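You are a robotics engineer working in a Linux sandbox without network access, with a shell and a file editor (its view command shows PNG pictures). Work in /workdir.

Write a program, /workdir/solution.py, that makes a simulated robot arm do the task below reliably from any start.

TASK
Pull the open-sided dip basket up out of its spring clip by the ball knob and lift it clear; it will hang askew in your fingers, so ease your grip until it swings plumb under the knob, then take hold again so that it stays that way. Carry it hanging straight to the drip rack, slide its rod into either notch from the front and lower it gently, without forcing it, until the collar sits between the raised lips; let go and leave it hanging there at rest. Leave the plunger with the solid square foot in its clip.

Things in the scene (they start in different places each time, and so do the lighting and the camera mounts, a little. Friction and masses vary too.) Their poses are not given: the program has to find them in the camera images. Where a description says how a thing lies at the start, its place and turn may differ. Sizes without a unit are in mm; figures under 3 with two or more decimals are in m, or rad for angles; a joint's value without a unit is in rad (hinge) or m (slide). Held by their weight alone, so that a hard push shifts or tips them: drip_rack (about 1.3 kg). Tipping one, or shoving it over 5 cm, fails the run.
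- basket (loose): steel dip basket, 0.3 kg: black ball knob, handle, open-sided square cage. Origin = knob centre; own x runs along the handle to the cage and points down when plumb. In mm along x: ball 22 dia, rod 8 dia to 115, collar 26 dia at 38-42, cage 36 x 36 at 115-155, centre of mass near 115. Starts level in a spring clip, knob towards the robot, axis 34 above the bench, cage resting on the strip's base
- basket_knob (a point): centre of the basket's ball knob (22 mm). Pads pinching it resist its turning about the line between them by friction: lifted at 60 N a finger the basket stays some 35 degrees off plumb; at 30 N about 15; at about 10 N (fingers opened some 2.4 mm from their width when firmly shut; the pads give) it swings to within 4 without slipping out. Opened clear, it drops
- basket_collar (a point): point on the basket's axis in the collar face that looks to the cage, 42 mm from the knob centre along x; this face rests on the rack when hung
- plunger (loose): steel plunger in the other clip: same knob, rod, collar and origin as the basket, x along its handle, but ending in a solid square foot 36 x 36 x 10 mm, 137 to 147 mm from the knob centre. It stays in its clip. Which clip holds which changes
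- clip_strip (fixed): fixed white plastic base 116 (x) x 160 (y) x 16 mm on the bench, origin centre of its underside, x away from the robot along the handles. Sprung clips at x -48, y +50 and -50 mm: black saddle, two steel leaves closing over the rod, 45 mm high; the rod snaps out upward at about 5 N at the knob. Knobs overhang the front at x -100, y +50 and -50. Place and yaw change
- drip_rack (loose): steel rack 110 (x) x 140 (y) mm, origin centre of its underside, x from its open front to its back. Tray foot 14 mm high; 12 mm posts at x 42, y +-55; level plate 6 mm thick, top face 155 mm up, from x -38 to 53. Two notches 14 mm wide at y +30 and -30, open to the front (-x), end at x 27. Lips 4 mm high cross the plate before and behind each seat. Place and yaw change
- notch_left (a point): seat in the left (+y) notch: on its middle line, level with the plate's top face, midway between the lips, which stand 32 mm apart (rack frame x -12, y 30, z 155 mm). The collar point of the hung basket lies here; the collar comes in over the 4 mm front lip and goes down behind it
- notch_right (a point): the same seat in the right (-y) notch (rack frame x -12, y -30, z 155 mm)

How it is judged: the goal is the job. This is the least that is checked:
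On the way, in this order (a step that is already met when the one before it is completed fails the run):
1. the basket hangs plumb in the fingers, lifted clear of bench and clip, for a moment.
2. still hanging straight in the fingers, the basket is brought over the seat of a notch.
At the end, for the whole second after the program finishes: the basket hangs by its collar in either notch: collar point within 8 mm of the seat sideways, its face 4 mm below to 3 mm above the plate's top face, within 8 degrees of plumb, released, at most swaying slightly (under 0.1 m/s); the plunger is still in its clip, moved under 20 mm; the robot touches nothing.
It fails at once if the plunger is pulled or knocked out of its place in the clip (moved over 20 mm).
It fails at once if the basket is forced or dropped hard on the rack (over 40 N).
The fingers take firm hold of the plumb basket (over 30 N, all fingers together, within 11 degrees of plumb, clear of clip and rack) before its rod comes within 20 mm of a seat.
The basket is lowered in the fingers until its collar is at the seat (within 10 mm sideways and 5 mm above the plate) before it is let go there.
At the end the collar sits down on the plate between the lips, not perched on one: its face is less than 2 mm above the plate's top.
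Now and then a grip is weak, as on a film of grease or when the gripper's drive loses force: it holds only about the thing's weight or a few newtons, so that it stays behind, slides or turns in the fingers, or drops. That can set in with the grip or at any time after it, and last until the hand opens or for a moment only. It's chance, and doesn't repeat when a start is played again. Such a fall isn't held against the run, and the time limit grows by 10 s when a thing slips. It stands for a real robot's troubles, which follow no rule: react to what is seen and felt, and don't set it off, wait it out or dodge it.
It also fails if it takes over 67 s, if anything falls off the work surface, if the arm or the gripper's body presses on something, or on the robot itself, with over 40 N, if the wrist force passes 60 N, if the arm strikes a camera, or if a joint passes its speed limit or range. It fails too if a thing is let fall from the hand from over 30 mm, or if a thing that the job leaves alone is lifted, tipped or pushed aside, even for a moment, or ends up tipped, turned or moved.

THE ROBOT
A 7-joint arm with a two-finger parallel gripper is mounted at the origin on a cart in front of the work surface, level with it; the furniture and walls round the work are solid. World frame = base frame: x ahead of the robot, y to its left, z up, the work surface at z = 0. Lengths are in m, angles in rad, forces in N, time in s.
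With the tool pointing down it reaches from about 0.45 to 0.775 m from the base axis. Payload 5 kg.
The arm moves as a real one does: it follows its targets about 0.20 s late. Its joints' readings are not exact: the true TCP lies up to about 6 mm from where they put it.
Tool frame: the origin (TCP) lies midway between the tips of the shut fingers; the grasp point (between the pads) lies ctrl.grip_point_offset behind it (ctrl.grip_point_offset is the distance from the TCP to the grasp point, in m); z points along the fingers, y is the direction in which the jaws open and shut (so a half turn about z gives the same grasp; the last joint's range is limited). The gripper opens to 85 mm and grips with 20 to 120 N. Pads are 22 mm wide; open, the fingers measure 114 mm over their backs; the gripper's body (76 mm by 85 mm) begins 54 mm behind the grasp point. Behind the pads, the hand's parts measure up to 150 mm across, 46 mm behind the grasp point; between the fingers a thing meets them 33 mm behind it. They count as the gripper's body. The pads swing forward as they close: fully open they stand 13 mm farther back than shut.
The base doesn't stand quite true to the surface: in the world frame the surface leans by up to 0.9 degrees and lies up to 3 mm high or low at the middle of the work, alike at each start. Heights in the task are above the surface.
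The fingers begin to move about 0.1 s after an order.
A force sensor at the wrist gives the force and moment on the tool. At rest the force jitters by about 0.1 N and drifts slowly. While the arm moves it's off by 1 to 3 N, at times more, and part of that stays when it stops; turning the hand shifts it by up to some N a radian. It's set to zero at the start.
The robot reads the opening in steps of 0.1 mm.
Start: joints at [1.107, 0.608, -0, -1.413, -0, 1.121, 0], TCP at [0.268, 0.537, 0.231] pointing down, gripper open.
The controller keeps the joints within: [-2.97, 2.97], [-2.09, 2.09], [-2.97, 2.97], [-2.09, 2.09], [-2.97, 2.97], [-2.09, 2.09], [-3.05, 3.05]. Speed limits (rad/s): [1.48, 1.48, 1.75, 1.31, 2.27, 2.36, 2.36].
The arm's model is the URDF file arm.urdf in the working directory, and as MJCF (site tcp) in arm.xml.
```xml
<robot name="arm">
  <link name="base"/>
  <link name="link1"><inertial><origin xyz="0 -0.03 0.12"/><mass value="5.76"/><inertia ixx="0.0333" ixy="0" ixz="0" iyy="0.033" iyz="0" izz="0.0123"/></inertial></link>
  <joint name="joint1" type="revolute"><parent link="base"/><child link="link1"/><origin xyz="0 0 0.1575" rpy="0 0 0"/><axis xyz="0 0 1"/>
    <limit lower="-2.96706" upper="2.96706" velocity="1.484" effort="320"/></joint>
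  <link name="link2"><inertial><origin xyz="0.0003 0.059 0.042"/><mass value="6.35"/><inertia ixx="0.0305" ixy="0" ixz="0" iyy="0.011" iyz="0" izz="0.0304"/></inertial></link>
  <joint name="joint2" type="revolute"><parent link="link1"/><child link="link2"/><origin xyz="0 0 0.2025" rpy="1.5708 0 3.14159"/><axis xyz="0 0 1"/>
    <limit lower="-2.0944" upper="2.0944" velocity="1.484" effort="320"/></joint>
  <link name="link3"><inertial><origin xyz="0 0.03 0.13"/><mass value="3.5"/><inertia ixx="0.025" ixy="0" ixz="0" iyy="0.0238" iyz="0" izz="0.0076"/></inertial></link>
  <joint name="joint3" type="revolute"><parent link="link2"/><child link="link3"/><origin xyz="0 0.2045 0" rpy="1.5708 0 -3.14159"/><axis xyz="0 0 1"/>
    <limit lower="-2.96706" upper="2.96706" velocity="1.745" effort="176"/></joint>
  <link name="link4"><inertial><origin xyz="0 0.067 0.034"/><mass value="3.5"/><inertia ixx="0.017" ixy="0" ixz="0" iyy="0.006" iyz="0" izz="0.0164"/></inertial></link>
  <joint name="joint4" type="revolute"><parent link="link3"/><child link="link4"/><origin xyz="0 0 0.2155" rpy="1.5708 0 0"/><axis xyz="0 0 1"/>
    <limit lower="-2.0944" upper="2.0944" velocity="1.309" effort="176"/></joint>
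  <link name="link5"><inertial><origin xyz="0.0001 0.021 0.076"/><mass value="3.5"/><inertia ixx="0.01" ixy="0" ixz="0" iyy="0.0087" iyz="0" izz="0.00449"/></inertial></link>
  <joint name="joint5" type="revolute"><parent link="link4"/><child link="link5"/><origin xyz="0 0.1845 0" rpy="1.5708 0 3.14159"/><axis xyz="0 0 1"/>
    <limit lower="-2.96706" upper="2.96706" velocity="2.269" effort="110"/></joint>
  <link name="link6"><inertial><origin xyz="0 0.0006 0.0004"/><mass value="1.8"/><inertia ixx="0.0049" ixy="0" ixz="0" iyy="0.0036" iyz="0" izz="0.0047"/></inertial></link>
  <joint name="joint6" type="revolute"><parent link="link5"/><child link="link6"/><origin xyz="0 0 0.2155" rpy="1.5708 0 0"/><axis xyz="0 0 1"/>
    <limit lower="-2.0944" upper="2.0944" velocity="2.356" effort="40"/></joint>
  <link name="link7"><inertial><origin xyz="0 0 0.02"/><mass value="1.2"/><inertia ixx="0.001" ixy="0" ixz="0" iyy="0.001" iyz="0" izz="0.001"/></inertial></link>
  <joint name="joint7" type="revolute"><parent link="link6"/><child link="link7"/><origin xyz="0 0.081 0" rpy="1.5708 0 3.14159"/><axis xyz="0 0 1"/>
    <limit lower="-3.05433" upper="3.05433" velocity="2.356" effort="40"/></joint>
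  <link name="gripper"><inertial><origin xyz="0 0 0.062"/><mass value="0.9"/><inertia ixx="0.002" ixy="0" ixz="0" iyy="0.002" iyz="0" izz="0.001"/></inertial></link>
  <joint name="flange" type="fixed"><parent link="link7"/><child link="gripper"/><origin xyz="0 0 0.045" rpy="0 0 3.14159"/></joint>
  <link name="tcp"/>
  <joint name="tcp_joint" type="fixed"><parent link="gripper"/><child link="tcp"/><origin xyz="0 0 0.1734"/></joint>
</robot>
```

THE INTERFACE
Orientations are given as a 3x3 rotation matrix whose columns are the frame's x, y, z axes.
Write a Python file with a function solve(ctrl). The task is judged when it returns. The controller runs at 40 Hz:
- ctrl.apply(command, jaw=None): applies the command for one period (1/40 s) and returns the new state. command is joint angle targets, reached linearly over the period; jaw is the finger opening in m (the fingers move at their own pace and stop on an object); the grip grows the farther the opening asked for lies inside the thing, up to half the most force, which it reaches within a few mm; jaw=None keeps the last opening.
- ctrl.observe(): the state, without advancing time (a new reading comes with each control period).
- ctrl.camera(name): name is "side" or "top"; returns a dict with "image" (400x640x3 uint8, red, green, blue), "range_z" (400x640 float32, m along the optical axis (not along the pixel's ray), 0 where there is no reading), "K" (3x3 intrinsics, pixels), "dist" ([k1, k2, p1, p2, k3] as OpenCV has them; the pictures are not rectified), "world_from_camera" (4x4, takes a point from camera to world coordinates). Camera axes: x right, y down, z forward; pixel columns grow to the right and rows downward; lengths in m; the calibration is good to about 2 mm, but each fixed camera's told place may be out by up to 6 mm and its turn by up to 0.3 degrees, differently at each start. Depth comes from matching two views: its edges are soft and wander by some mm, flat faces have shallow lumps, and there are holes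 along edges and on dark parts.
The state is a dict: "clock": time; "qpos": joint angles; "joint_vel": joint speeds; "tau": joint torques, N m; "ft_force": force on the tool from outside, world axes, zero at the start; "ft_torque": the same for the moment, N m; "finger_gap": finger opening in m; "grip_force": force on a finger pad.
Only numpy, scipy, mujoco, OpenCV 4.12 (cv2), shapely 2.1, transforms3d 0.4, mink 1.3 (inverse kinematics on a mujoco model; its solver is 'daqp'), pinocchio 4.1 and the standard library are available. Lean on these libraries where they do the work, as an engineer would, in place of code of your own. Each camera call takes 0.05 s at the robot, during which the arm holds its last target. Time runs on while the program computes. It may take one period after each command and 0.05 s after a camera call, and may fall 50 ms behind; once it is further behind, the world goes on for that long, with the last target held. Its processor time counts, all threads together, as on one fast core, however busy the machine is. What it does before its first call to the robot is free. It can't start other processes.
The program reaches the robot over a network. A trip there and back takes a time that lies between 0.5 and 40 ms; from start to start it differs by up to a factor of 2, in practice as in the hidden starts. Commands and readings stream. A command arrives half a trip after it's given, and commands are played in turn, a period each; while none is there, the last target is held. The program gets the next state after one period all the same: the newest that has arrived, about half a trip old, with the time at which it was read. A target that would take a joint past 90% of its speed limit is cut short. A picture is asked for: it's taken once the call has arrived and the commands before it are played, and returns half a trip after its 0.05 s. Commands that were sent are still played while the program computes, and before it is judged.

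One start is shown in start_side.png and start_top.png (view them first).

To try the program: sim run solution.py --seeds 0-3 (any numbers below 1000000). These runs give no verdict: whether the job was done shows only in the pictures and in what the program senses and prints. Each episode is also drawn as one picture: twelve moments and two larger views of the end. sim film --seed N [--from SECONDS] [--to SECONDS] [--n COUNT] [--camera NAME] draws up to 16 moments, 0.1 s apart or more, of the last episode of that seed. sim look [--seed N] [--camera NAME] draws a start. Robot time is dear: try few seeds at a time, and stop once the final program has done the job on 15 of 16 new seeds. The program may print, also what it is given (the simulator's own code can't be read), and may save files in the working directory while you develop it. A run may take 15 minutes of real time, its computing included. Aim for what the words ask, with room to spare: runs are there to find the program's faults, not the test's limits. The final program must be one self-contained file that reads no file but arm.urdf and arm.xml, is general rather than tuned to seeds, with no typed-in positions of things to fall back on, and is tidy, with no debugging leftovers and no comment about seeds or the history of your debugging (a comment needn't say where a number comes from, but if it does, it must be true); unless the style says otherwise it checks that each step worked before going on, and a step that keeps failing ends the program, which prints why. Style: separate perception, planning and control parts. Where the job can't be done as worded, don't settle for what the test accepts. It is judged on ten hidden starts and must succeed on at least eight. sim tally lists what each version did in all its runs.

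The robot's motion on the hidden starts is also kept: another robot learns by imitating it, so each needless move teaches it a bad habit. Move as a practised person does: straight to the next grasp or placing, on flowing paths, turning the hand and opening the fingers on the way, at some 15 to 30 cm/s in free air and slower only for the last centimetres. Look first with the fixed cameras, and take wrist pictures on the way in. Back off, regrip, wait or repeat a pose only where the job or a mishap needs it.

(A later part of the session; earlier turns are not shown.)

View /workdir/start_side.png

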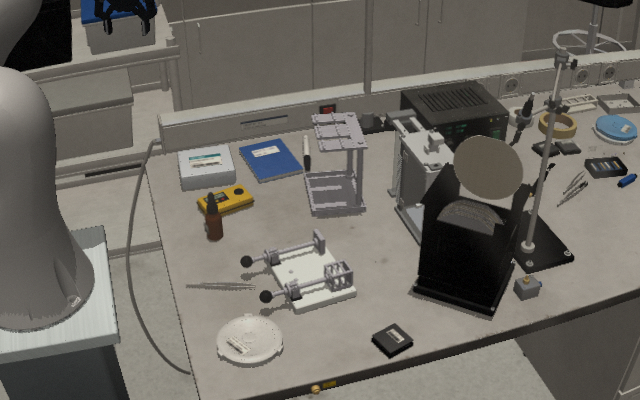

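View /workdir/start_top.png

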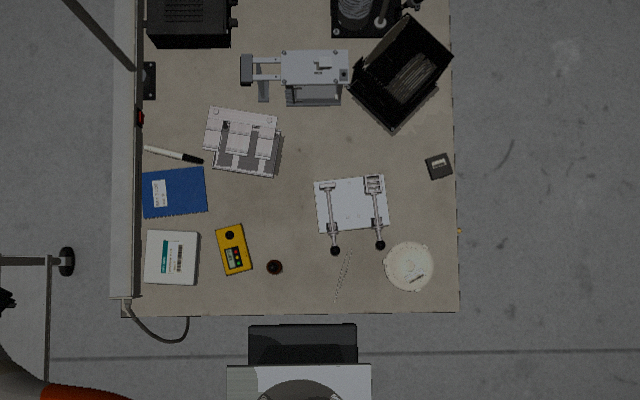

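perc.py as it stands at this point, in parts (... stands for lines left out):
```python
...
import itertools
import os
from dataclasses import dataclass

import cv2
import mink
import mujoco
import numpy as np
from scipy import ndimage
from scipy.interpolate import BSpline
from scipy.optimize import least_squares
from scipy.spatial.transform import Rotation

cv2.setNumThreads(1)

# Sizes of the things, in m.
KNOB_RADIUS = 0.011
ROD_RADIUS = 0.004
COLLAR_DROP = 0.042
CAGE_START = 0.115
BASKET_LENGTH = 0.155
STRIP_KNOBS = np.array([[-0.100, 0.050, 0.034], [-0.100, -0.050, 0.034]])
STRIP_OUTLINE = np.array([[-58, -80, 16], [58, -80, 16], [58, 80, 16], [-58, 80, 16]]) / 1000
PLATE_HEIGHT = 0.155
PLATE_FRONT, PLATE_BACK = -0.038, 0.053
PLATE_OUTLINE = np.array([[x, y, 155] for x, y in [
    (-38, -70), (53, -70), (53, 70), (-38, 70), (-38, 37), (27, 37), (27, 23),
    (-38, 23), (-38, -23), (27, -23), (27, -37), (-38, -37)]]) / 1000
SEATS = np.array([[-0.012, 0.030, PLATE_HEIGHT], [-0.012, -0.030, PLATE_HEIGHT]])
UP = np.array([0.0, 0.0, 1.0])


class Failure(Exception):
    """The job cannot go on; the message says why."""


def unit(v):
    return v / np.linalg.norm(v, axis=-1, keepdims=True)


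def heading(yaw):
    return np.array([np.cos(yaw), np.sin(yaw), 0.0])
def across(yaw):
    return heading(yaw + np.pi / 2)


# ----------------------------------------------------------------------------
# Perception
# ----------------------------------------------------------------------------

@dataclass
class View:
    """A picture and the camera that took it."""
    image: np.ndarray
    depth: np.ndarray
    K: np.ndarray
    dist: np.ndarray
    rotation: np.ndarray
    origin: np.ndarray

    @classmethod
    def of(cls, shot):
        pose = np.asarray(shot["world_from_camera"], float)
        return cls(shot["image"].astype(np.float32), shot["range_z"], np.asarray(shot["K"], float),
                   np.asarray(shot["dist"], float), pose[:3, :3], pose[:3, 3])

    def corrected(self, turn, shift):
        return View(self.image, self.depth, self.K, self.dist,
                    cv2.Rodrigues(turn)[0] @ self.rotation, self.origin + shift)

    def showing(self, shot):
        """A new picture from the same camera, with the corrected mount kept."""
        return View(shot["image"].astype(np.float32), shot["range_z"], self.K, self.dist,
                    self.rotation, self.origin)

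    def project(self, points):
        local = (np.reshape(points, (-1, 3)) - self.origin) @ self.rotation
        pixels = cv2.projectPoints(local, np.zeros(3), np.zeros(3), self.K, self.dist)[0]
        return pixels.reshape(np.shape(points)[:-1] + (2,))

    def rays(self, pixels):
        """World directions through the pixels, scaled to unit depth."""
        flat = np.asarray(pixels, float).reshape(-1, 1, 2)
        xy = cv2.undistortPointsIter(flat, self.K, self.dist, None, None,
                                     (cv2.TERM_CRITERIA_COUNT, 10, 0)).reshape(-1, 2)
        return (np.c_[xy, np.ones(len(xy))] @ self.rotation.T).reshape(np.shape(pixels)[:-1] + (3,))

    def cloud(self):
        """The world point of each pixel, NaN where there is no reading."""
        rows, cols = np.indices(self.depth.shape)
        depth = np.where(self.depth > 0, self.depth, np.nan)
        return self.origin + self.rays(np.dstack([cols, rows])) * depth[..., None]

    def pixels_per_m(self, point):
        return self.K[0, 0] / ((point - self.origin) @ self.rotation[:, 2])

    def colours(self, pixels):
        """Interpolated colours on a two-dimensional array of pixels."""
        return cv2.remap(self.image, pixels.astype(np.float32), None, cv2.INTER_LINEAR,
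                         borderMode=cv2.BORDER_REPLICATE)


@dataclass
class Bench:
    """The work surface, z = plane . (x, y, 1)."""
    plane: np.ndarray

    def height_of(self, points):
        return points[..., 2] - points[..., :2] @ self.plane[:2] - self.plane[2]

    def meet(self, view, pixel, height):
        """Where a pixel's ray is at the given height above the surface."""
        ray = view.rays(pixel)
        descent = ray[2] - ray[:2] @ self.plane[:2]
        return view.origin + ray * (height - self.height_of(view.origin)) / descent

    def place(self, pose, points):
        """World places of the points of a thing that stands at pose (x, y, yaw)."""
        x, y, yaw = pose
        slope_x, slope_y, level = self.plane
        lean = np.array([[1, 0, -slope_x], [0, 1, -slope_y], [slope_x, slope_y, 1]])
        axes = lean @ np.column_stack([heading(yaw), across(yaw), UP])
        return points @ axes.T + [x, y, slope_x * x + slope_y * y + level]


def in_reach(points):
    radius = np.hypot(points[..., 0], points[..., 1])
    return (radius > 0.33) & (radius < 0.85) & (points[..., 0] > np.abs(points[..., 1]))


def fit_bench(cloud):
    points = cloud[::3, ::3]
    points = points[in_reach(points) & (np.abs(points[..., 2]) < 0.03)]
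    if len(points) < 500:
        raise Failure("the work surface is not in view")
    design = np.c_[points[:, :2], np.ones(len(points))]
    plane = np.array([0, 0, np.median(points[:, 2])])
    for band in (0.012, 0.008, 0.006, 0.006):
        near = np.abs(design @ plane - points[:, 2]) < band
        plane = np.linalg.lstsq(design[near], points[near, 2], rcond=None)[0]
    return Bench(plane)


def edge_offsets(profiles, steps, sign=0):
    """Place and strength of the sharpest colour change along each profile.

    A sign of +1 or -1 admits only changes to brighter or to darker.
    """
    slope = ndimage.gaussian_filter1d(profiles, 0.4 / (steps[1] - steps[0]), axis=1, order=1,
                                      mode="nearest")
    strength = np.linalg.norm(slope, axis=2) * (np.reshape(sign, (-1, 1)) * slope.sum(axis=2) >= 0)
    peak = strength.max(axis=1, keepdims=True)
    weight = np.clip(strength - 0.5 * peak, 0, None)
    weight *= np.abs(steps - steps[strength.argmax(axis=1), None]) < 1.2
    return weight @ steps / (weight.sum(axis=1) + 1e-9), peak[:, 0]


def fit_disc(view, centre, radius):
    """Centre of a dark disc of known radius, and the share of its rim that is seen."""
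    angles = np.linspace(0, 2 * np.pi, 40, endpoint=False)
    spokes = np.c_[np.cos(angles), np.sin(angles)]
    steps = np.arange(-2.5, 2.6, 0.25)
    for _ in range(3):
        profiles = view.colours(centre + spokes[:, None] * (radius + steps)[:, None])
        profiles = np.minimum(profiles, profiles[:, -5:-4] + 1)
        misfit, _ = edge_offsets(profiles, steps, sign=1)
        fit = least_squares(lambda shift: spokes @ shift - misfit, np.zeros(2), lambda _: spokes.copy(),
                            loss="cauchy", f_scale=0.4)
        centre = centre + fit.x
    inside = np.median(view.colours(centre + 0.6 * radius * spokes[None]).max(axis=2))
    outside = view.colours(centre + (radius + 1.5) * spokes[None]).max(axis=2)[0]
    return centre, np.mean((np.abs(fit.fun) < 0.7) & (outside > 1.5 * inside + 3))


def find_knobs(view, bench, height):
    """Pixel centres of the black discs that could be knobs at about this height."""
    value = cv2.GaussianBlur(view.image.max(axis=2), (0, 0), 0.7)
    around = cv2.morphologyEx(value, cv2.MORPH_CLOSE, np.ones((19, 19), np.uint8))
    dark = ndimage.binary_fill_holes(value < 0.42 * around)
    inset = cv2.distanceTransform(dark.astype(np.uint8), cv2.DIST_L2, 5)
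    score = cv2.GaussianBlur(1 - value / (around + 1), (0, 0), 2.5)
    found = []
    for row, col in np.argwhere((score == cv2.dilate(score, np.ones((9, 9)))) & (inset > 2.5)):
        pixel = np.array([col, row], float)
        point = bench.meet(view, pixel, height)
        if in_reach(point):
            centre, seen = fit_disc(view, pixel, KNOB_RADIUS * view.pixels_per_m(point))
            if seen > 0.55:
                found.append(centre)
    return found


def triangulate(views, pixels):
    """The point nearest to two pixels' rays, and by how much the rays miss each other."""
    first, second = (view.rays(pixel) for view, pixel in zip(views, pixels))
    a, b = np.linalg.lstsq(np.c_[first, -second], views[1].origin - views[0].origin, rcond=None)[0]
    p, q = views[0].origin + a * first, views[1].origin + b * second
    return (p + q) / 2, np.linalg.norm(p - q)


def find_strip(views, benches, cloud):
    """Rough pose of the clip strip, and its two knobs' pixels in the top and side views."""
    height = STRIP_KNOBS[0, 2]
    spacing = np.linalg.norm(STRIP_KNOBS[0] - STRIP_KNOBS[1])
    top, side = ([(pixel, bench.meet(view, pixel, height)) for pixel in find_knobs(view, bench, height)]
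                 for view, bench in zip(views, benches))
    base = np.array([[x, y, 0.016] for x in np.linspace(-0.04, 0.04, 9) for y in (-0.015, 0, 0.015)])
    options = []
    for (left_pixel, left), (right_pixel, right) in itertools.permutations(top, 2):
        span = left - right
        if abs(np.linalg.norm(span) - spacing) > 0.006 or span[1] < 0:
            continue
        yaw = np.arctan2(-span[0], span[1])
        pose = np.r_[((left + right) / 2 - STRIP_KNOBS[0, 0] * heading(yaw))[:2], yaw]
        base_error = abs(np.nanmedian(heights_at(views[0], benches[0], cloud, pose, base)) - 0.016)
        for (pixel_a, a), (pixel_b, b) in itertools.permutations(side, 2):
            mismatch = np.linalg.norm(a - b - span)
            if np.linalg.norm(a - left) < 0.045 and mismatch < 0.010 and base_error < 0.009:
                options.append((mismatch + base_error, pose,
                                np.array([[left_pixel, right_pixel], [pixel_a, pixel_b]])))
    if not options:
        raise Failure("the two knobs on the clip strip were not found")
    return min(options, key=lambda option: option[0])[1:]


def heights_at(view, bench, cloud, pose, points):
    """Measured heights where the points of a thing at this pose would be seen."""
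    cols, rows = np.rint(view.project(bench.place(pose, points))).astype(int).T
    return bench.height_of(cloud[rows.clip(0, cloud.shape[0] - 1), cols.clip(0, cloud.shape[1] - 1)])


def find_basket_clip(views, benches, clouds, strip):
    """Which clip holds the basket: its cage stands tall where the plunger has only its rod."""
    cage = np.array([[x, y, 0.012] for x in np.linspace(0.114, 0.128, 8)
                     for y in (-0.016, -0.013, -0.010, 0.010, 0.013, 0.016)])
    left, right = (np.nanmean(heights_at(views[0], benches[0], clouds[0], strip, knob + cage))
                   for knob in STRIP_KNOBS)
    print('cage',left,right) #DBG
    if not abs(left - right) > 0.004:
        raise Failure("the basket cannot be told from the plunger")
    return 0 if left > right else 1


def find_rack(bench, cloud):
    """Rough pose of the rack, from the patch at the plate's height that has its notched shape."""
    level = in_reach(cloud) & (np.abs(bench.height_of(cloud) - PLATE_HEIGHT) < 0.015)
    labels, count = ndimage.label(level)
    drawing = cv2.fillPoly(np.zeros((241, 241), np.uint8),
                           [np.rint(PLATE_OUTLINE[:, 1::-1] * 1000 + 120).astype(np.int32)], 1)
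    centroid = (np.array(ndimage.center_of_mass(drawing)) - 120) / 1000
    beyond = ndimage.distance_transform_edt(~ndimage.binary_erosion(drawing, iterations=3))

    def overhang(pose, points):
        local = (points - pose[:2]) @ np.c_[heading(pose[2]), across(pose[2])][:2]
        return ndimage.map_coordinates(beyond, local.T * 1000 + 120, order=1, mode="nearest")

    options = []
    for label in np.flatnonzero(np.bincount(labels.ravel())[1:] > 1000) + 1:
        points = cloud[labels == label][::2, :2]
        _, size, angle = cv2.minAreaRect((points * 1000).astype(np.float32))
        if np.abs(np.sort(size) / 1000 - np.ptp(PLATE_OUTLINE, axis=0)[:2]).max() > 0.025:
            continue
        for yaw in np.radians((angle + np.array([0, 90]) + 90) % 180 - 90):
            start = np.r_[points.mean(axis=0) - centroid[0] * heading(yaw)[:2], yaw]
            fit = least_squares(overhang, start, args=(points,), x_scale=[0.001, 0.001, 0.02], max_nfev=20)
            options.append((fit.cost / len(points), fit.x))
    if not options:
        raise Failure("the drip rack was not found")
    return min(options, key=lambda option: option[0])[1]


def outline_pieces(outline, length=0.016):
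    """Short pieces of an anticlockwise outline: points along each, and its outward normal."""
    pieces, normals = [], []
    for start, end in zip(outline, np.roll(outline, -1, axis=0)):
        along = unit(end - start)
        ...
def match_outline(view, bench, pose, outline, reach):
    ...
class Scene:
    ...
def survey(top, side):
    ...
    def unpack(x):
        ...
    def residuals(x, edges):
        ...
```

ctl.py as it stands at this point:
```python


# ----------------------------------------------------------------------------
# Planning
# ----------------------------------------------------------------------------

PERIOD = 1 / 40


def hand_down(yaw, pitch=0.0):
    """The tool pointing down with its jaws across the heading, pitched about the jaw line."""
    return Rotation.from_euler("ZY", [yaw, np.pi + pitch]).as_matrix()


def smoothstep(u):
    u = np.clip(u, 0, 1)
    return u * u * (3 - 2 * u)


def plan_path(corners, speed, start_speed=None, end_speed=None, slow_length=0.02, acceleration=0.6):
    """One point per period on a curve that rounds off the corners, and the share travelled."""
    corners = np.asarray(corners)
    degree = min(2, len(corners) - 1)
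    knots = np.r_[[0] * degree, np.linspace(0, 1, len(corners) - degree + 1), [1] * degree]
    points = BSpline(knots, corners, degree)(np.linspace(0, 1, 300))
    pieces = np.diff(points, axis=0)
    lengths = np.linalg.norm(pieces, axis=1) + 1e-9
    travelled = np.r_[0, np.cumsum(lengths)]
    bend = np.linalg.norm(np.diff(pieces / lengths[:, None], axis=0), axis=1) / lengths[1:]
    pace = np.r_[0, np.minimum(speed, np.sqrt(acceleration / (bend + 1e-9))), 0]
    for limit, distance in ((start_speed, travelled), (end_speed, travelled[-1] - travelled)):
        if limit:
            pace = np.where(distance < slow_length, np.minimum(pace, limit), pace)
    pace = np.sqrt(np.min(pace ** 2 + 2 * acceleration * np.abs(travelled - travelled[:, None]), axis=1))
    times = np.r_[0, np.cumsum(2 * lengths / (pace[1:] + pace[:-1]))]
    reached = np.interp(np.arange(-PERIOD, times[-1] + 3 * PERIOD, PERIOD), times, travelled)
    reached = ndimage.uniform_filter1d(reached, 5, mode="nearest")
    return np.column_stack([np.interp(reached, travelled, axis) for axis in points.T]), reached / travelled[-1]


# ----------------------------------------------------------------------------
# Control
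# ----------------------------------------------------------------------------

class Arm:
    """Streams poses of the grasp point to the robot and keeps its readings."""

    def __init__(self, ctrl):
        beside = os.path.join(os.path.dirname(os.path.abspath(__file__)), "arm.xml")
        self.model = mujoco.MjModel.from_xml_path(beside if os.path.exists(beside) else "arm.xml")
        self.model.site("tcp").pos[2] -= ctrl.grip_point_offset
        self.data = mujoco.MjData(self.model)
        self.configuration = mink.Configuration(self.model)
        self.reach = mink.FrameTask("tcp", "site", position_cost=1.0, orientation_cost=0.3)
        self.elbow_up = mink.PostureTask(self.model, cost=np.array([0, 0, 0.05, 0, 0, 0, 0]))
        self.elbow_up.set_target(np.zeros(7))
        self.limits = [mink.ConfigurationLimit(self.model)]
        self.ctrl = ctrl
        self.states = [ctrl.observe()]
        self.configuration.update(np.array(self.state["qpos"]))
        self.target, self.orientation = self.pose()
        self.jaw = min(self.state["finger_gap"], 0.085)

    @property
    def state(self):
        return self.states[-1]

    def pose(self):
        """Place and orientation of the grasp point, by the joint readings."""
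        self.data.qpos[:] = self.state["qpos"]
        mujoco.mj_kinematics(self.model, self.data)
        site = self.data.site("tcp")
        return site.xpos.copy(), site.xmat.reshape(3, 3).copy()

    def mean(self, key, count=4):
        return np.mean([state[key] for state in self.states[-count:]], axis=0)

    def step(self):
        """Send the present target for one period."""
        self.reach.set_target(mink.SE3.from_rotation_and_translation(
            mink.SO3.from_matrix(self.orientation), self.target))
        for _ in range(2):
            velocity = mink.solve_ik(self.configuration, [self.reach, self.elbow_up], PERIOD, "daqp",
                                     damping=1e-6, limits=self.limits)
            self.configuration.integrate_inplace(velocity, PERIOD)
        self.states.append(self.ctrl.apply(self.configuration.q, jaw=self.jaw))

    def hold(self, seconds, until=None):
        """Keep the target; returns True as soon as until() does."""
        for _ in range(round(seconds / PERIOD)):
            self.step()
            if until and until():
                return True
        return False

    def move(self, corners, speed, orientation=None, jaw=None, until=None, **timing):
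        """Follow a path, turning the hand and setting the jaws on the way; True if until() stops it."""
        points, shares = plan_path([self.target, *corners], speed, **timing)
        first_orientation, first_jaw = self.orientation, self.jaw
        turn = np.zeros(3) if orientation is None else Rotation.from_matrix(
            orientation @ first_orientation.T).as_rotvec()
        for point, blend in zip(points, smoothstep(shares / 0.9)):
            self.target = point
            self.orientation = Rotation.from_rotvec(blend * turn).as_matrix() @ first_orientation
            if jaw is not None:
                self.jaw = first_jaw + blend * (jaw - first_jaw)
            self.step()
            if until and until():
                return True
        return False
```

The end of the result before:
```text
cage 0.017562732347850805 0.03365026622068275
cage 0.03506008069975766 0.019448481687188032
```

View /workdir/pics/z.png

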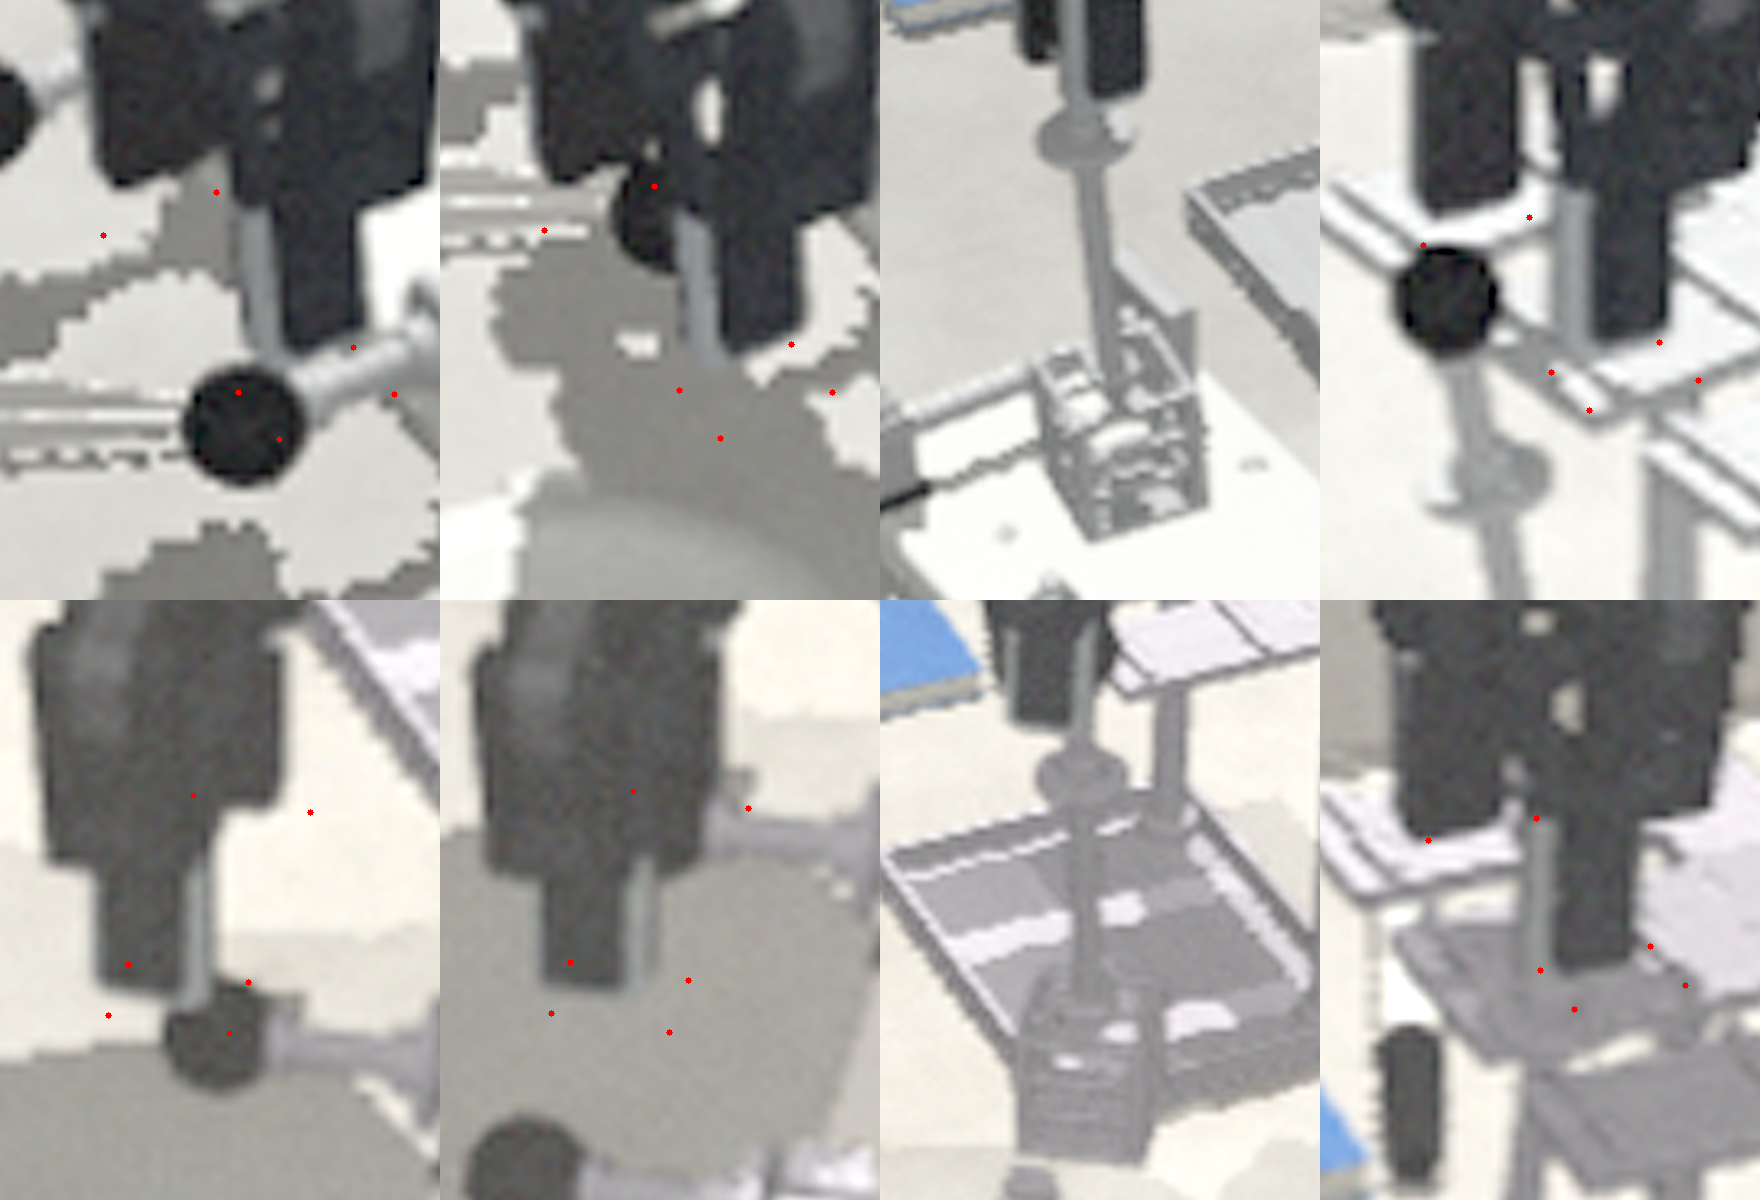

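```bash
cd /workdir; python - <<'E'
p=open('perc.py').read();c=open('ctl.py').read()
p=''.join(l for l in p.splitlines(True) if '#DBG' not in l)
p=p.replace("import numpy as np\n","import numpy as np\nimport shapely\n").replace("import least_squares","import least_squares, minimize").replace("from scipy.spatial.transform","from scipy.spatial import KDTree\nfrom scipy.spatial.transform")
p=p.replace('''UP = np.array([0.0, 0.0, 1.0])
''','''
# The robot, in s, m and N.
PERIOD = 1 / 40
WRIST_TO_GRASP = 0.28
NEAREST_WRIST = 0.425
JAW_CLEAR = 0.046
JAW_FIRM = 0.012
FIRM_GRIP = 35.0

UP = np.array([0.0, 0.0, 1.0])
''').replace('''def unit(v)''','''class Mishap(Exception):
    """The basket has to be found and taken again; the message says why."""


def unit(v)''')
p+='''

@dataclass
class Basket:
    """The basket's knob, and the heading towards which and the angle by which it is off plumb."""
    knob: np.ndarray
    yaw: float
    tilt: float

    @property
    def axis(self):
        return np.sin(self.tilt) * heading(self.yaw) - np.cos(self.tilt) * UP

    @property
    def collar(self):
        return self.knob + COLLAR_DROP * self.axis

    def outline(self, view):
        """Pixels and normals along the outlines of rod, collar and cage."""
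        axis, side = self.axis, across(self.yaw)
        frame = np.array([axis, side, np.cross(axis, side)])
        flank = ROD_RADIUS * unit(np.cross(axis, self.knob - view.origin))
        rod = [view.project(self.knob + sign * flank + np.outer([0.052, 0.106], axis)) for sign in (-1, 1)]
        parts = [trace(line, 0.7) for line in rod]
        for corners in (COLLAR_RIMS, CAGE_CORNERS):
            hull = cv2.convexHull(view.project(self.knob + corners @ frame).astype(np.float32))[:, 0]
            parts.append(trace(np.r_[hull, hull[:1]], 1.2))
        return tuple(np.concatenate(part) for part in zip(*parts))


def trace(line, spacing):
    """Evenly spaced pixels along a polyline, and their normals."""
    steps = np.diff(line, axis=0) + 1e-6
    ends = np.r_[0, np.cumsum(np.linalg.norm(steps, axis=1))]
    at = np.arange(spacing / 2, ends[-1], spacing)
    index = np.searchsorted(ends, at) - 1
    along = unit(steps)[index]
    return line[index] + along * (at - ends[index])[:, None], along[:, ::-1] * [-1, 1]


def log_gradient(view, blur):
    grey = np.log(view.image.mean(axis=2) + 8)
    return np.dstack([ndimage.gaussian_filter(grey, blur, order=order) for order in ((0, 1), (1, 0))])


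def sample(field, pixels):
    return cv2.remap(field, pixels.astype(np.float32), None, cv2.INTER_LINEAR)


def shift_grid(cols, rows, step):
    return np.mgrid[cols[0]:cols[1] + 1e-6:step, rows[0]:rows[1] + 1e-6:step].reshape(2, -1).T


class NewEdges:
    """Scores outlines by the edges of a picture, above all those that an earlier picture lacks."""

    def __init__(self, view, earlier, blur=0.7):
        self.view = view
        self.gradient = log_gradient(view, blur)
        self.change = self.gradient - log_gradient(earlier, blur)

    def score(self, basket, shifts=np.zeros((1, 2))):
        pixels, normals = basket.outline(self.view)
        pixels = pixels + shifts[:, None]
        gradient = sample(self.gradient, pixels)
        seen = np.abs(np.einsum("spk,pk->sp", gradient, normals))
        new = np.abs(np.einsum("spk,pk->sp", sample(self.change, pixels), normals))
        askew = np.abs(np.einsum("spk,pk->sp", gradient, normals[:, ::-1] * [-1, 1]))
        return np.mean((0.8 * np.minimum(seen, new) + 0.2 * seen) / (seen + askew + 0.04), axis=1)


def see_hand(view, grasp_point, orientation, gap, tip_offset):
    """Pixel at which the grasp point really is, from the dark back of the nearer fingertip."""
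    near = np.sign((view.origin - grasp_point) @ orientation[:, 1])
    tip = tip_offset - 0.013 * (gap / 0.085) ** 2.5
    back = np.array([[x, near * (gap / 2 + thickness), tip - rise] for x, thickness, rise in [
        (-0.0075, 0.011, 0.022), (-0.0075, 0.007, 0), (0.0075, 0.007, 0), (0.0075, 0.011, 0.022)]])
    corners = view.project(grasp_point + back @ orientation.T)
    gradient = log_gradient(view, 0.7)
    shifts = shift_grid((-8, 8), (-8, 8), 0.25)
    sides = []
    for line in zip(corners, corners[1:]):
        pixels, normals = trace(np.array(line), 0.8)
        outward = normals[0] * np.sign(normals[0] @ (pixels[0] - corners.mean(axis=0)))
        sides.append((sample(gradient, pixels + shifts[:, None]) @ outward).mean(axis=1))
    score = np.cbrt(np.prod(np.clip(sides, 0, None), axis=0))
    if score.max() < 0.04:
        raise Failure("the side camera does not see the fingers at the knob")
    return view.project(grasp_point) + shifts[score.argmax()]


def meet_plane(view, pixel, point, normal):
    ray = view.rays(pixel)
    return view.origin + ray * ((point - view.origin) @ normal) / (ray @ normal)


def see_held_basket(view, earlier, grasp_point, yaw):
    """The basket in the fingers, where it can only slide and turn in the plane between the pads."""
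    edges = NewEdges(view, earlier)

    def best(tilts, shifts):
        scores = np.array([edges.score(Basket(grasp_point, yaw, tilt), shifts) for tilt in tilts])
        row, col = np.unravel_index(scores.argmax(), scores.shape)
        return tilts[row], shifts[col], scores[row, col]

    tilt, shift, _ = best(np.radians(np.arange(-12, 13, 1.5)), shift_grid((-5, 5), (-4, 11), 1.0))
    tilt, shift, score = best(tilt + np.radians(np.arange(-1.2, 1.3, 0.3)),
                              shift + shift_grid((-1.25, 1.25), (-1, 1), 0.25))
    print('held',score,np.degrees(tilt),shift) #DBG
    if score < 0.25:
        return None
    return Basket(meet_plane(view, view.project(grasp_point) + shift, grasp_point, across(yaw)), yaw, tilt)


def knob_miss(view, point):
    """How far from this point, across the line of sight, a knob is seen; infinite if none is near."""
    scale = view.pixels_per_m(point)
    centre, seen = fit_disc(view, view.project(point), KNOB_RADIUS * scale)
    print('knob',seen,(centre - view.project(point))/scale*1e3) #DBG
    return np.linalg.norm(centre - view.project(point)) / scale if seen > 0.4 else np.inf


def find_loose_basket(scene, top, side):
    """The basket wherever it has come to rest: a knob that is new, and the way its handle points."""
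    def is_new(earlier, view, pixel):
        was, now = (v.colours(pixel + shift_grid((-4, 4), (-4, 4), 1.0)[None]).max(axis=2)
                    for v in (earlier, view))
        return np.mean(was > 1.8 * now) > 0.3 or np.linalg.norm(view.project(scene.knob) - pixel) < 6

    views, earlier = (top, side), (scene.top, scene.side)
    above, beside = ([pixel for pixel in find_knobs(view, scene.bench, 0.07) if is_new(before, view, pixel)]
                     for view, before in zip(views, earlier))
    meetings = [triangulate(views, pair) for pair in itertools.product(above, beside)]
    knobs = [point for point, miss in meetings if miss < 0.004 and 0 < scene.bench.height_of(point) < 0.22]
    heights = scene.bench.height_of(top.cloud())
    heights = np.nan_to_num(heights - np.median(heights[np.abs(heights) < 0.015])).astype(np.float32)
    heights = cv2.dilate(cv2.medianBlur(heights, 5), np.ones((7, 7)))
    if not knobs:
        knobs = [scene.bench.meet(top, pixel, max(KNOB_RADIUS, sample(heights, pixel[None, None]).item() - 0.004))
                 for pixel in above]

    options = []
    for knob in knobs:
        baskets = [Basket(knob, yaw, tilt) for tilt in np.radians(np.arange(0, 125, 4))
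                   for yaw in np.linspace(-np.pi, np.pi, int(20 + 80 * np.sin(tilt)), endpoint=False)]
        cages = knob + (CAGE_START + BASKET_LENGTH) / 2 * np.array([basket.axis for basket in baskets])
        level = scene.bench.height_of(cages)
        possible = (level > 0.008) & (sample(heights, top.project(cages)[None])[0] > np.maximum(level - 0.01, 0.01))
        options += itertools.compress(baskets, possible)
    if not options:
        raise Failure("the basket was lost and is not to be seen")

    def misfit(angles, knob, edges):
        return -np.mean([each.score(Basket(knob, *angles)) for each in edges])

    soft, sharp = ([NewEdges(*pair, blur) for pair in zip(views, earlier)] for blur in (1.6, 0.7))
    options.sort(key=lambda basket: misfit((basket.yaw, basket.tilt), basket.knob, soft))
    fits = []
    for basket in options[:6]:
        simplex = [basket.yaw, basket.tilt] + np.array([[-0.02, -0.02], [0.03, 0], [0, 0.03]])
        fit = minimize(misfit, simplex[0], (basket.knob, sharp), "Nelder-Mead",
                       options={"initial_simplex": simplex, "xatol": 0.002, "fatol": 0.002})
        fits.append((-fit.fun, Basket(basket.knob, *fit.x)))
    score, basket = max(fits, key=lambda fit: fit[0])
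    print('loose',score,basket,len(options)) #DBG
    if score < 0.2:
        raise Failure("the basket was lost and is not to be seen")
    return basket
'''
p=p.replace('''STRIP_KNOBS =''','''COLLAR_RIMS = np.array([[x, 0.013 * np.cos(angle), 0.013 * np.sin(angle)]
                        for x in (0.038, COLLAR_DROP) for angle in np.arange(16) * np.pi / 8])
CAGE_CORNERS = np.array(list(itertools.product((CAGE_START, BASKET_LENGTH), (-0.018, 0.018), (-0.018, 0.018))))
STRIP_KNOBS =''',1)
c=c.replace("PERIOD = 1 / 40\n\n\n","").replace('''Rotation.from_euler("ZY", [yaw, np.pi + pitch])''','''Rotation.from_euler("ZYX", [yaw, pitch, np.pi])''')
c=c.replace('''        points, shares = plan_path([self.target, *corners], speed, **timing)
''','').replace('''        for point, blend in''','''        corners = [self.target, *corners]
        length = np.linalg.norm(np.diff(corners, axis=0), axis=1).sum() + 0.001
        points, shares = plan_path(corners, min(speed, length / (np.linalg.norm(turn) + 1e-6)), **timing)
        for point, blend in''')
c=c.replace('''# ----------------------------------------------------------------------------
# Control''','''def plan_swing(start, end, height):
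    """A corner that takes the hand round the base rather than close past it."""
    middle = unit(unit(start[:2]) + unit(end[:2]))
    return np.r_[middle * (np.linalg.norm(start[:2]) + np.linalg.norm(end[:2])) / 2, height]


def in_rack_frame(scene, point):
    x, y, yaw = scene.rack
    away = point - [x, y, 0]
    return np.array([away @ heading(yaw), away @ across(yaw), scene.bench.height_of(point)])


def notch_holding(scene, basket):
    """The seat of the notch through which the basket's rod hangs, if there is one."""
    x, y, height = in_rack_frame(scene, basket.collar)
    for seat in SEATS:
        if PLATE_FRONT < x < PLATE_BACK and abs(y - seat[1]) < 0.01 and height > PLATE_HEIGHT - 0.008:
            return scene.bench.place(scene.rack, seat)
    return None


def plan_grasp(scene, basket):
    """Yaw and pitch of the hand: jaws across the handle, wrist no nearer the base than it can go."""
    x, y, height = in_rack_frame(scene, basket.knob)
    if height < PLATE_HEIGHT and PLATE_FRONT - 0.012 < x < PLATE_BACK + 0.012 and abs(y) < 0.082:
        raise Failure("the basket's knob lies under the rack's plate, out of the fingers' reach")
    yaw = basket.yaw if abs(basket.tilt) > np.radians(4) else scene.rack[2]
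    yaw = (yaw + np.pi / 2) % np.pi - np.pi / 2
    radius = np.linalg.norm(basket.knob[:2])
    outward = heading(yaw)[:2] @ basket.knob[:2] / radius
    pitch = max(0.0, NEAREST_WRIST - radius) / WRIST_TO_GRASP * outward / max(outward ** 2, 0.1)
    return yaw, np.clip(pitch, -0.45, 0.45)


def plan_lift(scene, basket):
    """The knob's corners: straight up until the collar is past the clip, then over the resting cage."""
    rise = max(0.228 - scene.bench.height_of(basket.knob), 0.02)
    ahead = 0.06 * basket.axis * [1, 1, 0]
    return [basket.knob + 0.3 * rise * UP, basket.knob + 0.4 * rise * UP,
            basket.knob + 0.75 * rise * UP + ahead, basket.knob + rise * UP + ahead]


def plan_carry(scene, knob):
    """The seat, and the knob's corners on the shortest clear way to the mouth of its notch."""
    inward = heading(scene.rack[2])
    plate = shapely.Polygon(scene.bench.place(scene.rack, PLATE_OUTLINE[:4])[:, :2])
    tall = scene.obstacles[scene.obstacles[:, 2] > 0.04]
    tall = tall[~shapely.contains_xy(plate.buffer(0.015), tall[:, 0], tall[:, 1])]
    options = []
    for seat, standoff, entry, hop in itertools.product(
            scene.bench.place(scene.rack, SEATS), (0.02, 0.06, 0.12), (0.02, 0.035), (0.0, 0.08)):
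        mouth = seat - 0.042 * inward + (COLLAR_DROP + entry) * UP
        corner = np.r_[(mouth - standoff * inward)[:2], max(knob[2], mouth[2]) + hop]
        path = curve([knob, corner, mouth], 40)
        near = tall[np.all((tall[:, :2] > path[:, :2].min(axis=0) - 0.04)
                           & (tall[:, :2] < path[:, :2].max(axis=0) + 0.04), axis=1)]
        distance, index = KDTree(path[:, :2]).query(near[:, :2])
        struck = (distance < 0.033) & (near[:, 2] > scene.bench.height_of(path)[index] - BASKET_LENGTH - 0.012)
        grazes = plate.distance(shapely.LineString(path[:, :2])) < 0.015
        length = np.linalg.norm(np.diff(path, axis=0), axis=1).sum()
        options.append((length + entry + 0.01 * struck.sum() + 10 * grazes, seat, [corner, mouth]))
    return min(options, key=lambda option: option[0])[1:]


# ----------------------------------------------------------------------------
# Control''')
c=c.replace('''    corners = np.asarray(corners)
    degree = min(2, len(corners) - 1)
    knots = np.r_[[0] * degree, np.linspace(0, 1, len(corners) - degree + 1), [1] * degree]
    points = BSpline(knots, corners, degree)(np.linspace(0, 1, 300))
''','''    points = curve(corners, 300)
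''').replace('''def plan_path(''','''def curve(corners, count):
    """Points on a curve from the first corner to the last that rounds off those between."""
    degree = min(2, len(corners) - 1)
    knots = np.r_[[0] * degree, np.linspace(0, 1, len(corners) - degree + 1), [1] * degree]
    return BSpline(knots, np.asarray(corners), degree)(np.linspace(0, 1, count))


def plan_path(''').replace("One point per period on a curve that rounds off the corners, and the share travelled.","One point per period along the corners' curve, from rest to rest, and the share travelled.")
c+='''
    def settle(self):
        """Let the lagging arm arrive."""
        self.hold(0.6, lambda: np.linalg.norm(self.pose()[0] - self.target) < 0.0006
                  and np.abs(self.state["joint_vel"]).max() < 0.01)

    def stop_here(self):
        self.target, self.orientation = self.pose()

    def support_guard(self, force):
        """A test for something pushing the hand up by this much more than it does now."""
        before = self.mean("ft_force")[2]
        return lambda: self.state["ft_force"][2] - before > force


class Job:
    """The steps of the task. Places are the cameras'; adding self.offset gives the arm's."""

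    def __init__(self, ctrl):
        self.ctrl = ctrl
        self.arm = Arm(ctrl)
        self.scene = survey(View.of(ctrl.camera("top")), View.of(ctrl.camera("side")))
        self.offset = np.zeros(3)
        self.registered = False
        self.yaw = 0.0

    def run(self):
        basket = Basket(self.scene.knob, self.scene.strip[2], np.pi / 2)
        for tries_left in (3, 2, 1, 0):
            try:
                return self.hang(basket)
            except Mishap as mishap:
                print(f"Mishap: {mishap}")
                if not tries_left:
                    raise Failure(f"giving up after four tries: {mishap}") from None
                basket = self.find_again(basket)

    def hang(self, basket):
        seat = notch_holding(self.scene, basket)
        self.grasp(basket)
        if seat is None:
            self.lift(basket)
            self.let_swing()
            seat = self.carry()
        else:
            self.convey([self.hand() + 0.012 * UP], 0.04)
            self.arm.settle()
        self.seat_collar(seat)
        self.let_go(seat)

    def hand(self):
        return self.arm.pose()[0] - self.offset

    def look(self, name):
        return getattr(self.scene, name).showing(self.ctrl.camera(name))

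    def held_basket(self):
        self.check_held()
        return see_held_basket(self.look("side"), self.scene.side, self.hand(), self.yaw)

    def check_held(self):
        if self.arm.state["finger_gap"] < 0.015:
            raise Mishap("the knob slipped out of the fingers")

    def go(self, corners, speed, **options):
        return self.arm.move([corner + self.offset for corner in corners], speed, **options)

    def convey(self, corners, speed, until=lambda: False, **options):
        """Move with the basket, watching that it stays in the fingers."""
        return self.go(corners, speed, until=lambda: self.check_held() or until(), **options)

    def grasp(self, basket):
        arm, start = self.arm, self.hand()
        self.yaw, pitch = plan_grasp(self.scene, basket)
        lowest = self.ctrl.grip_point_offset + 0.003 + 0.011 * abs(pitch)
        goal = basket.knob + max(0.0, lowest - self.scene.bench.height_of(basket.knob)) * UP
        corners = [np.r_[goal[:2], max(start[2], goal[2] + 0.001)], goal]
        if np.linalg.norm((goal - start)[:2]) > 0.06:
            height = max(start[2], goal[2] + 0.08)
            corners = [plan_swing(start, goal, height), np.r_[goal[:2], height], goal + 0.04 * UP, goal]
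        if self.go(corners, 0.3, orientation=hand_down(self.yaw, pitch), jaw=JAW_CLEAR,
                   end_speed=0.03 if self.registered else 0.08, until=arm.support_guard(9.0)):
            arm.stop_here()
            arm.target = arm.target + 0.003 * UP
            if self.hand()[2] - basket.knob[2] > 0.014:
                raise Mishap("the hand met something on its way to the knob")
        arm.settle()
        if not self.registered:
            self.register(basket.knob)
            self.go([goal], 0.03, jaw=2 * KNOB_RADIUS + 0.002, acceleration=0.3)
        if not self.tighten():
            raise Mishap("the fingers got no firm hold of the knob")

    def register(self, knob):
        """Tie the arm's frame to the cameras': see the fingers, and feel which pad meets the knob first."""
        arm, sideways = self.arm, across(self.yaw)
        view = self.look("side")
        place, orientation = arm.pose()
        pixel = see_hand(view, place, orientation, arm.state["finger_gap"], self.ctrl.grip_point_offset)
        aside, moments = 0.0, []
        while arm.state["finger_gap"] > 2 * KNOB_RADIUS and len(moments) < 60:
            arm.jaw = max(arm.jaw - 0.0008, 2 * KNOB_RADIUS - 0.0005)
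            arm.step()
            moments.append(arm.state["ft_torque"] @ heading(self.yaw))
            if len(moments) > 5:
                change = np.array(moments[-2:]) - np.median(moments[-12:-2])
                if abs(change.sum()) > 0.05 and np.abs(change).min() > 0.018:
                    aside = np.sign(change[1]) * (arm.states[-2]["finger_gap"] / 2 + 0.0002 - KNOB_RADIUS)
                    break
        self.offset = place - meet_plane(view, pixel, knob - aside * sideways, sideways)
        print('aside',aside*1e3,'offset',self.offset*1e3,'yaw',self.yaw) #DBG
        self.registered = True

    def tighten(self):
        """Shut the fingers, gently where they press the knob; True if they then hold it firmly."""
        arm = self.arm
        while arm.jaw > 0.018:
            arm.jaw -= np.clip((arm.jaw - 2 * KNOB_RADIUS) / 2, 0.0003, 0.002)
            arm.step()
        arm.jaw = JAW_FIRM
        arm.hold(0.15)
        self.check_held()
        return arm.state["grip_force"] > FIRM_GRIP

    def lift(self, basket):
        arm = self.arm
        before = arm.mean("ft_force")
        if self.convey(plan_lift(self.scene, basket), 0.22, orientation=hand_down(self.yaw), start_speed=0.06,
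                       until=lambda: np.linalg.norm(arm.state["ft_force"] - before) > 30):
            arm.stop_here()
            self.set_down()
            raise Mishap("the basket caught on something as it was lifted")

    def let_swing(self):
        """Ease the grip until the basket hangs plumb, and take firm hold again."""
        arm = self.arm
        for light_grip in (9.0, 7.0, 6.0):
            arm.jaw = arm.state["finger_gap"]
            for _ in range(100):
                excess = arm.state["grip_force"] - light_grip
                if excess < 2:
                    break
                arm.jaw += min(4e-6 * excess, 6e-5)
                arm.step()
            arm.hold(0.4)
            if not self.tighten():
                self.set_down()
                raise Mishap("the grip stayed weak")
            basket = self.held_basket()
            if basket and abs(basket.tilt) < np.radians(5):
                return
        self.set_down()
        raise Mishap("the basket was not seen to hang plumb")

    def set_down(self):
        """Lower the basket until something carries it."""
        self.arm.settle()
        hand = self.hand()
        floor = hand - (self.scene.bench.height_of(hand) - STRIP_KNOBS[0, 2]) * UP
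        self.convey([floor], 0.025, until=self.arm.support_guard(2.5))
        self.arm.stop_here()

    def carry(self):
        seat, corners = plan_carry(self.scene, self.hand())
        self.yaw = self.scene.rack[2]
        self.convey(corners, 0.22, orientation=hand_down(self.yaw), acceleration=0.4)
        self.arm.settle()
        return seat

    def seat_collar(self, seat):
        """From the notch's mouth to the collar resting on the plate between the lips."""
        arm = self.arm
        for _ in range(3):
            basket = self.held_basket() or self.held_basket()
            if basket is None:
                arm.hold(0.3, self.check_held)
                raise Failure("the basket is not seen hanging straight at the rack")
            seated = seat + self.hand() - basket.collar
            supported = arm.support_guard(2.0)
            seated = seated + self.slide_in(seated + 0.008 * UP, supported)
            touched = self.convey([seated - 0.005 * UP], 0.015, end_speed=0.006, slow_length=0.008,
                                  until=supported) or arm.hold(0.3, supported)
            arm.stop_here()
            print('contact',(self.hand()-seated)*1e3) #DBG
            if touched and self.hand()[2] - seated[2] < 0.0025:
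                arm.hold(0.15, self.check_held)
                return
            print("The collar did not come down between the lips; lifting it to aim again.")
            self.convey([self.hand() + 0.008 * UP], 0.04)
            arm.settle()
        raise Failure("the collar does not go down between the lips")

    def slide_in(self, goal, supported):
        """Slide the rod along the notch, giving way where it touches; returns how far it gave way."""
        arm, inward, sideways = self.arm, heading(self.yaw), across(self.yaw)
        free = arm.mean("ft_torque", 8)
        given = np.zeros(3)
        for _ in range(6):
            if not self.convey([goal + given], 0.04, acceleration=0.15,
                               until=lambda: np.linalg.norm(arm.mean("ft_torque", 2) - free) > 0.25):
                return given
            moment = arm.mean("ft_torque", 2) - free
            print("The rod touched the notch; giving way.")
            print(moment,self.hand()-goal) #DBG
            step = 0.002 * np.sign(moment @ inward) * sideways
            given = given + step
            arm.stop_here()
            if supported():
                goal = goal + 0.004 * UP
            self.convey([self.hand() + step - 0.003 * inward], 0.04)
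            arm.settle()
        raise Failure("the rod does not go into the notch")

    def open_and_rise(self, height):
        arm = self.arm
        arm.jaw = max(arm.jaw, arm.state["finger_gap"] - 0.001)
        while arm.jaw < 0.034:
            arm.jaw += 0.0005 if arm.jaw < 2 * KNOB_RADIUS else 0.002
            arm.step()
        arm.hold(0.4, lambda: arm.state["finger_gap"] > 0.028)
        arm.move([arm.target + height * UP], 0.2, jaw=JAW_CLEAR)
        arm.settle()

    def let_go(self, seat):
        self.open_and_rise(0.075)
        if knob_miss(self.look("side"), seat + COLLAR_DROP * UP) > 0.005:
            raise Mishap("the basket does not hang in its seat")
        print("The basket hangs in the rack.")

    def find_again(self, last):
        """See whether the basket stayed where it was; if not, clear the cameras' view and search."""
        self.arm.stop_here()
        self.open_and_rise(max(last.knob[2] + 0.075 - self.hand()[2], 0.005))
        if knob_miss(self.look("side"), last.knob) < 0.002:
            return last
        hand = self.hand()
        aside = 0.56 * heading(max(np.arctan2(hand[1], hand[0]), 0.0) + 0.6) + 0.29 * UP
        self.go([np.r_[hand[:2], aside[2]], plan_swing(hand, aside, aside[2]), aside], 0.3,
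                orientation=hand_down(self.yaw))
        self.arm.settle()
        return find_loose_basket(self.scene, self.look("top"), self.look("side"))


def solve(ctrl):
    try:
        Job(ctrl).run()
    except Failure as failure:
        print(f"Stopped: {failure}")
'''
open('dev.py','w').write(p+c)
E
cat > log.py <<'E'


_solve=solve
def solve(ctrl):
    import pickle
    np.set_printoptions(precision=2,suppress=True)
    L={'shots':[],'states':[],'marks':[],'cmd':[]}
    class W:
        grip_point_offset=ctrl.grip_point_offset
        def observe(s):return ctrl.observe()
        def apply(s,q,jaw=None):
            if 'fault' in globals():jaw=fault(L,jaw)
            r=ctrl.apply(q,jaw=jaw);L['states'].append(r);L['cmd'].append((q,jaw));return r
        def camera(s,n):
            r=ctrl.camera(n);L['shots'].append((n,len(L['states']),r));return r
    def wrap(n):
        f=getattr(Job,n)
        def g(self,*a,**k):
            L['marks'].append((n,len(L['states'])));L['offset']=self.offset;return f(self,*a,**k)
        setattr(Job,n,g)
    for n in 'grasp register tighten lift let_swing set_down carry seat_collar let_go find_again'.split():wrap(n)
    try:_solve(W())
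    finally:
        f='data/r_%d.pkl'%(L['shots'][0][2]['world_from_camera'][0,3]*1e6)
        print(f,' '.join('%s:%d'%m for m in L['marks']));pickle.dump(L,open('/workdir/'+f,'wb'))
E
cat dev.py log.py > exp.py; sim run exp.py --seeds 2-4
```

```text
seed 2: ran (18.19 s, 0.33 s of it while the program computed)
  peaks (forces smoothed over 0.04 s; joint_speed as a share of its limit): {'wrist_N': 6.51, 'joint_speed': 0.45}
  printed:
    aside -6.849000000000001 offset [-2.84 -7.85 -1.18] yaw 0.2738565104573394
    held 0.6250263254562369 4.800000000000001 [-0.25  1.75]
    held 0.6299675647234451 3.9 [-0.75  3.  ]
    contact [-0.07  0.01 -2.93]
    knob 1.0 [-0.8   0.82]
    The basket hangs in the rack.
    data/r_375527.pkl grasp:0 register:170 tighten:210 lift:233 let_swing:305 tighten:362 carry:378 seat_collar:448 let_go:574
seed 3: ran (18.52 s, 0.78 s of it while the program computed)
  peaks (forces smoothed over 0.04 s; joint_speed as a share of its limit): {'wrist_N': 9.26, 'joint_speed': 0.56}
  printed:
    aside -0.7440000000000015 offset [-0.25 -1.03 -1.38] yaw 0.5603329851196355
    held 0.4764213828023172 2.4000000000000004 [-0.5  1.5]
    held 0.5463783140764578 0.30000000000000027 [-0.5  1. ]
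    contact [-0.06 -0.03  1.27]
    knob 1.0 [-1.38 -0.39]
    The basket hangs in the rack.
    data/r_390808.pkl grasp:0 register:173 tighten:219 lift:242 let_swing:314 tighten:371 carry:387 seat_collar:470 let_go:571
seed 4: ran (34.95 s, 1.37 s of it while the program computed)
  peaks (forces smoothed over 0.04 s; joint_speed as a share of its limit): {'wrist_N': 9.79, 'joint_speed': 0.48}
  printed:
    aside -1.6875000000000016 offset [ 5.   -4.5   1.41] yaw -0.4835989276453163
    held 0.46180694278234435 6.900000000000001 [0. 1.]
    held 0.4578770086022496 6.8999999999999995 [0.5  1.75]
    held 0.4701901803330452 6.8999999999999995 [0.5 1.5]
    Mishap: the basket was not seen to hang plumb
    knob 0.0 [-2.11  2.58]
    loose 0.49031945807988303 Basket(knob=array([ 0.54, -0.1 ,  0.17]), yaw=np.float64(2.652977415718513), tilt=np.float64(-0.009953613281250002)) 167
    held 0.3243780393778387 1.8 [-0.5  0. ]
    held 0.4541386738699025 1.2000000000000004 [-0.5  -0.75]
    contact [-0.1   0.01  0.81]
    knob 1.0 [-0.34  0.39]
    The basket hangs in the rack.
    data/r_391640.pkl grasp:0 register:159 tighten:210 lift:233 let_swing:305 tighten:362 tighten:438 tighten:516 set_down:533 find_again:590 grasp:735 tighten:871 lift:905 let_swing:942 tighten:997 carry:1013 seat_collar:1075 let_go:1180
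seed 2 drawn, picture: /workdir/pics/film_13_2.png
seed 3 drawn, picture: /workdir/pics/film_13_3.png
seed 4 drawn, picture: /workdir/pics/film_13_4.png
3 run
```

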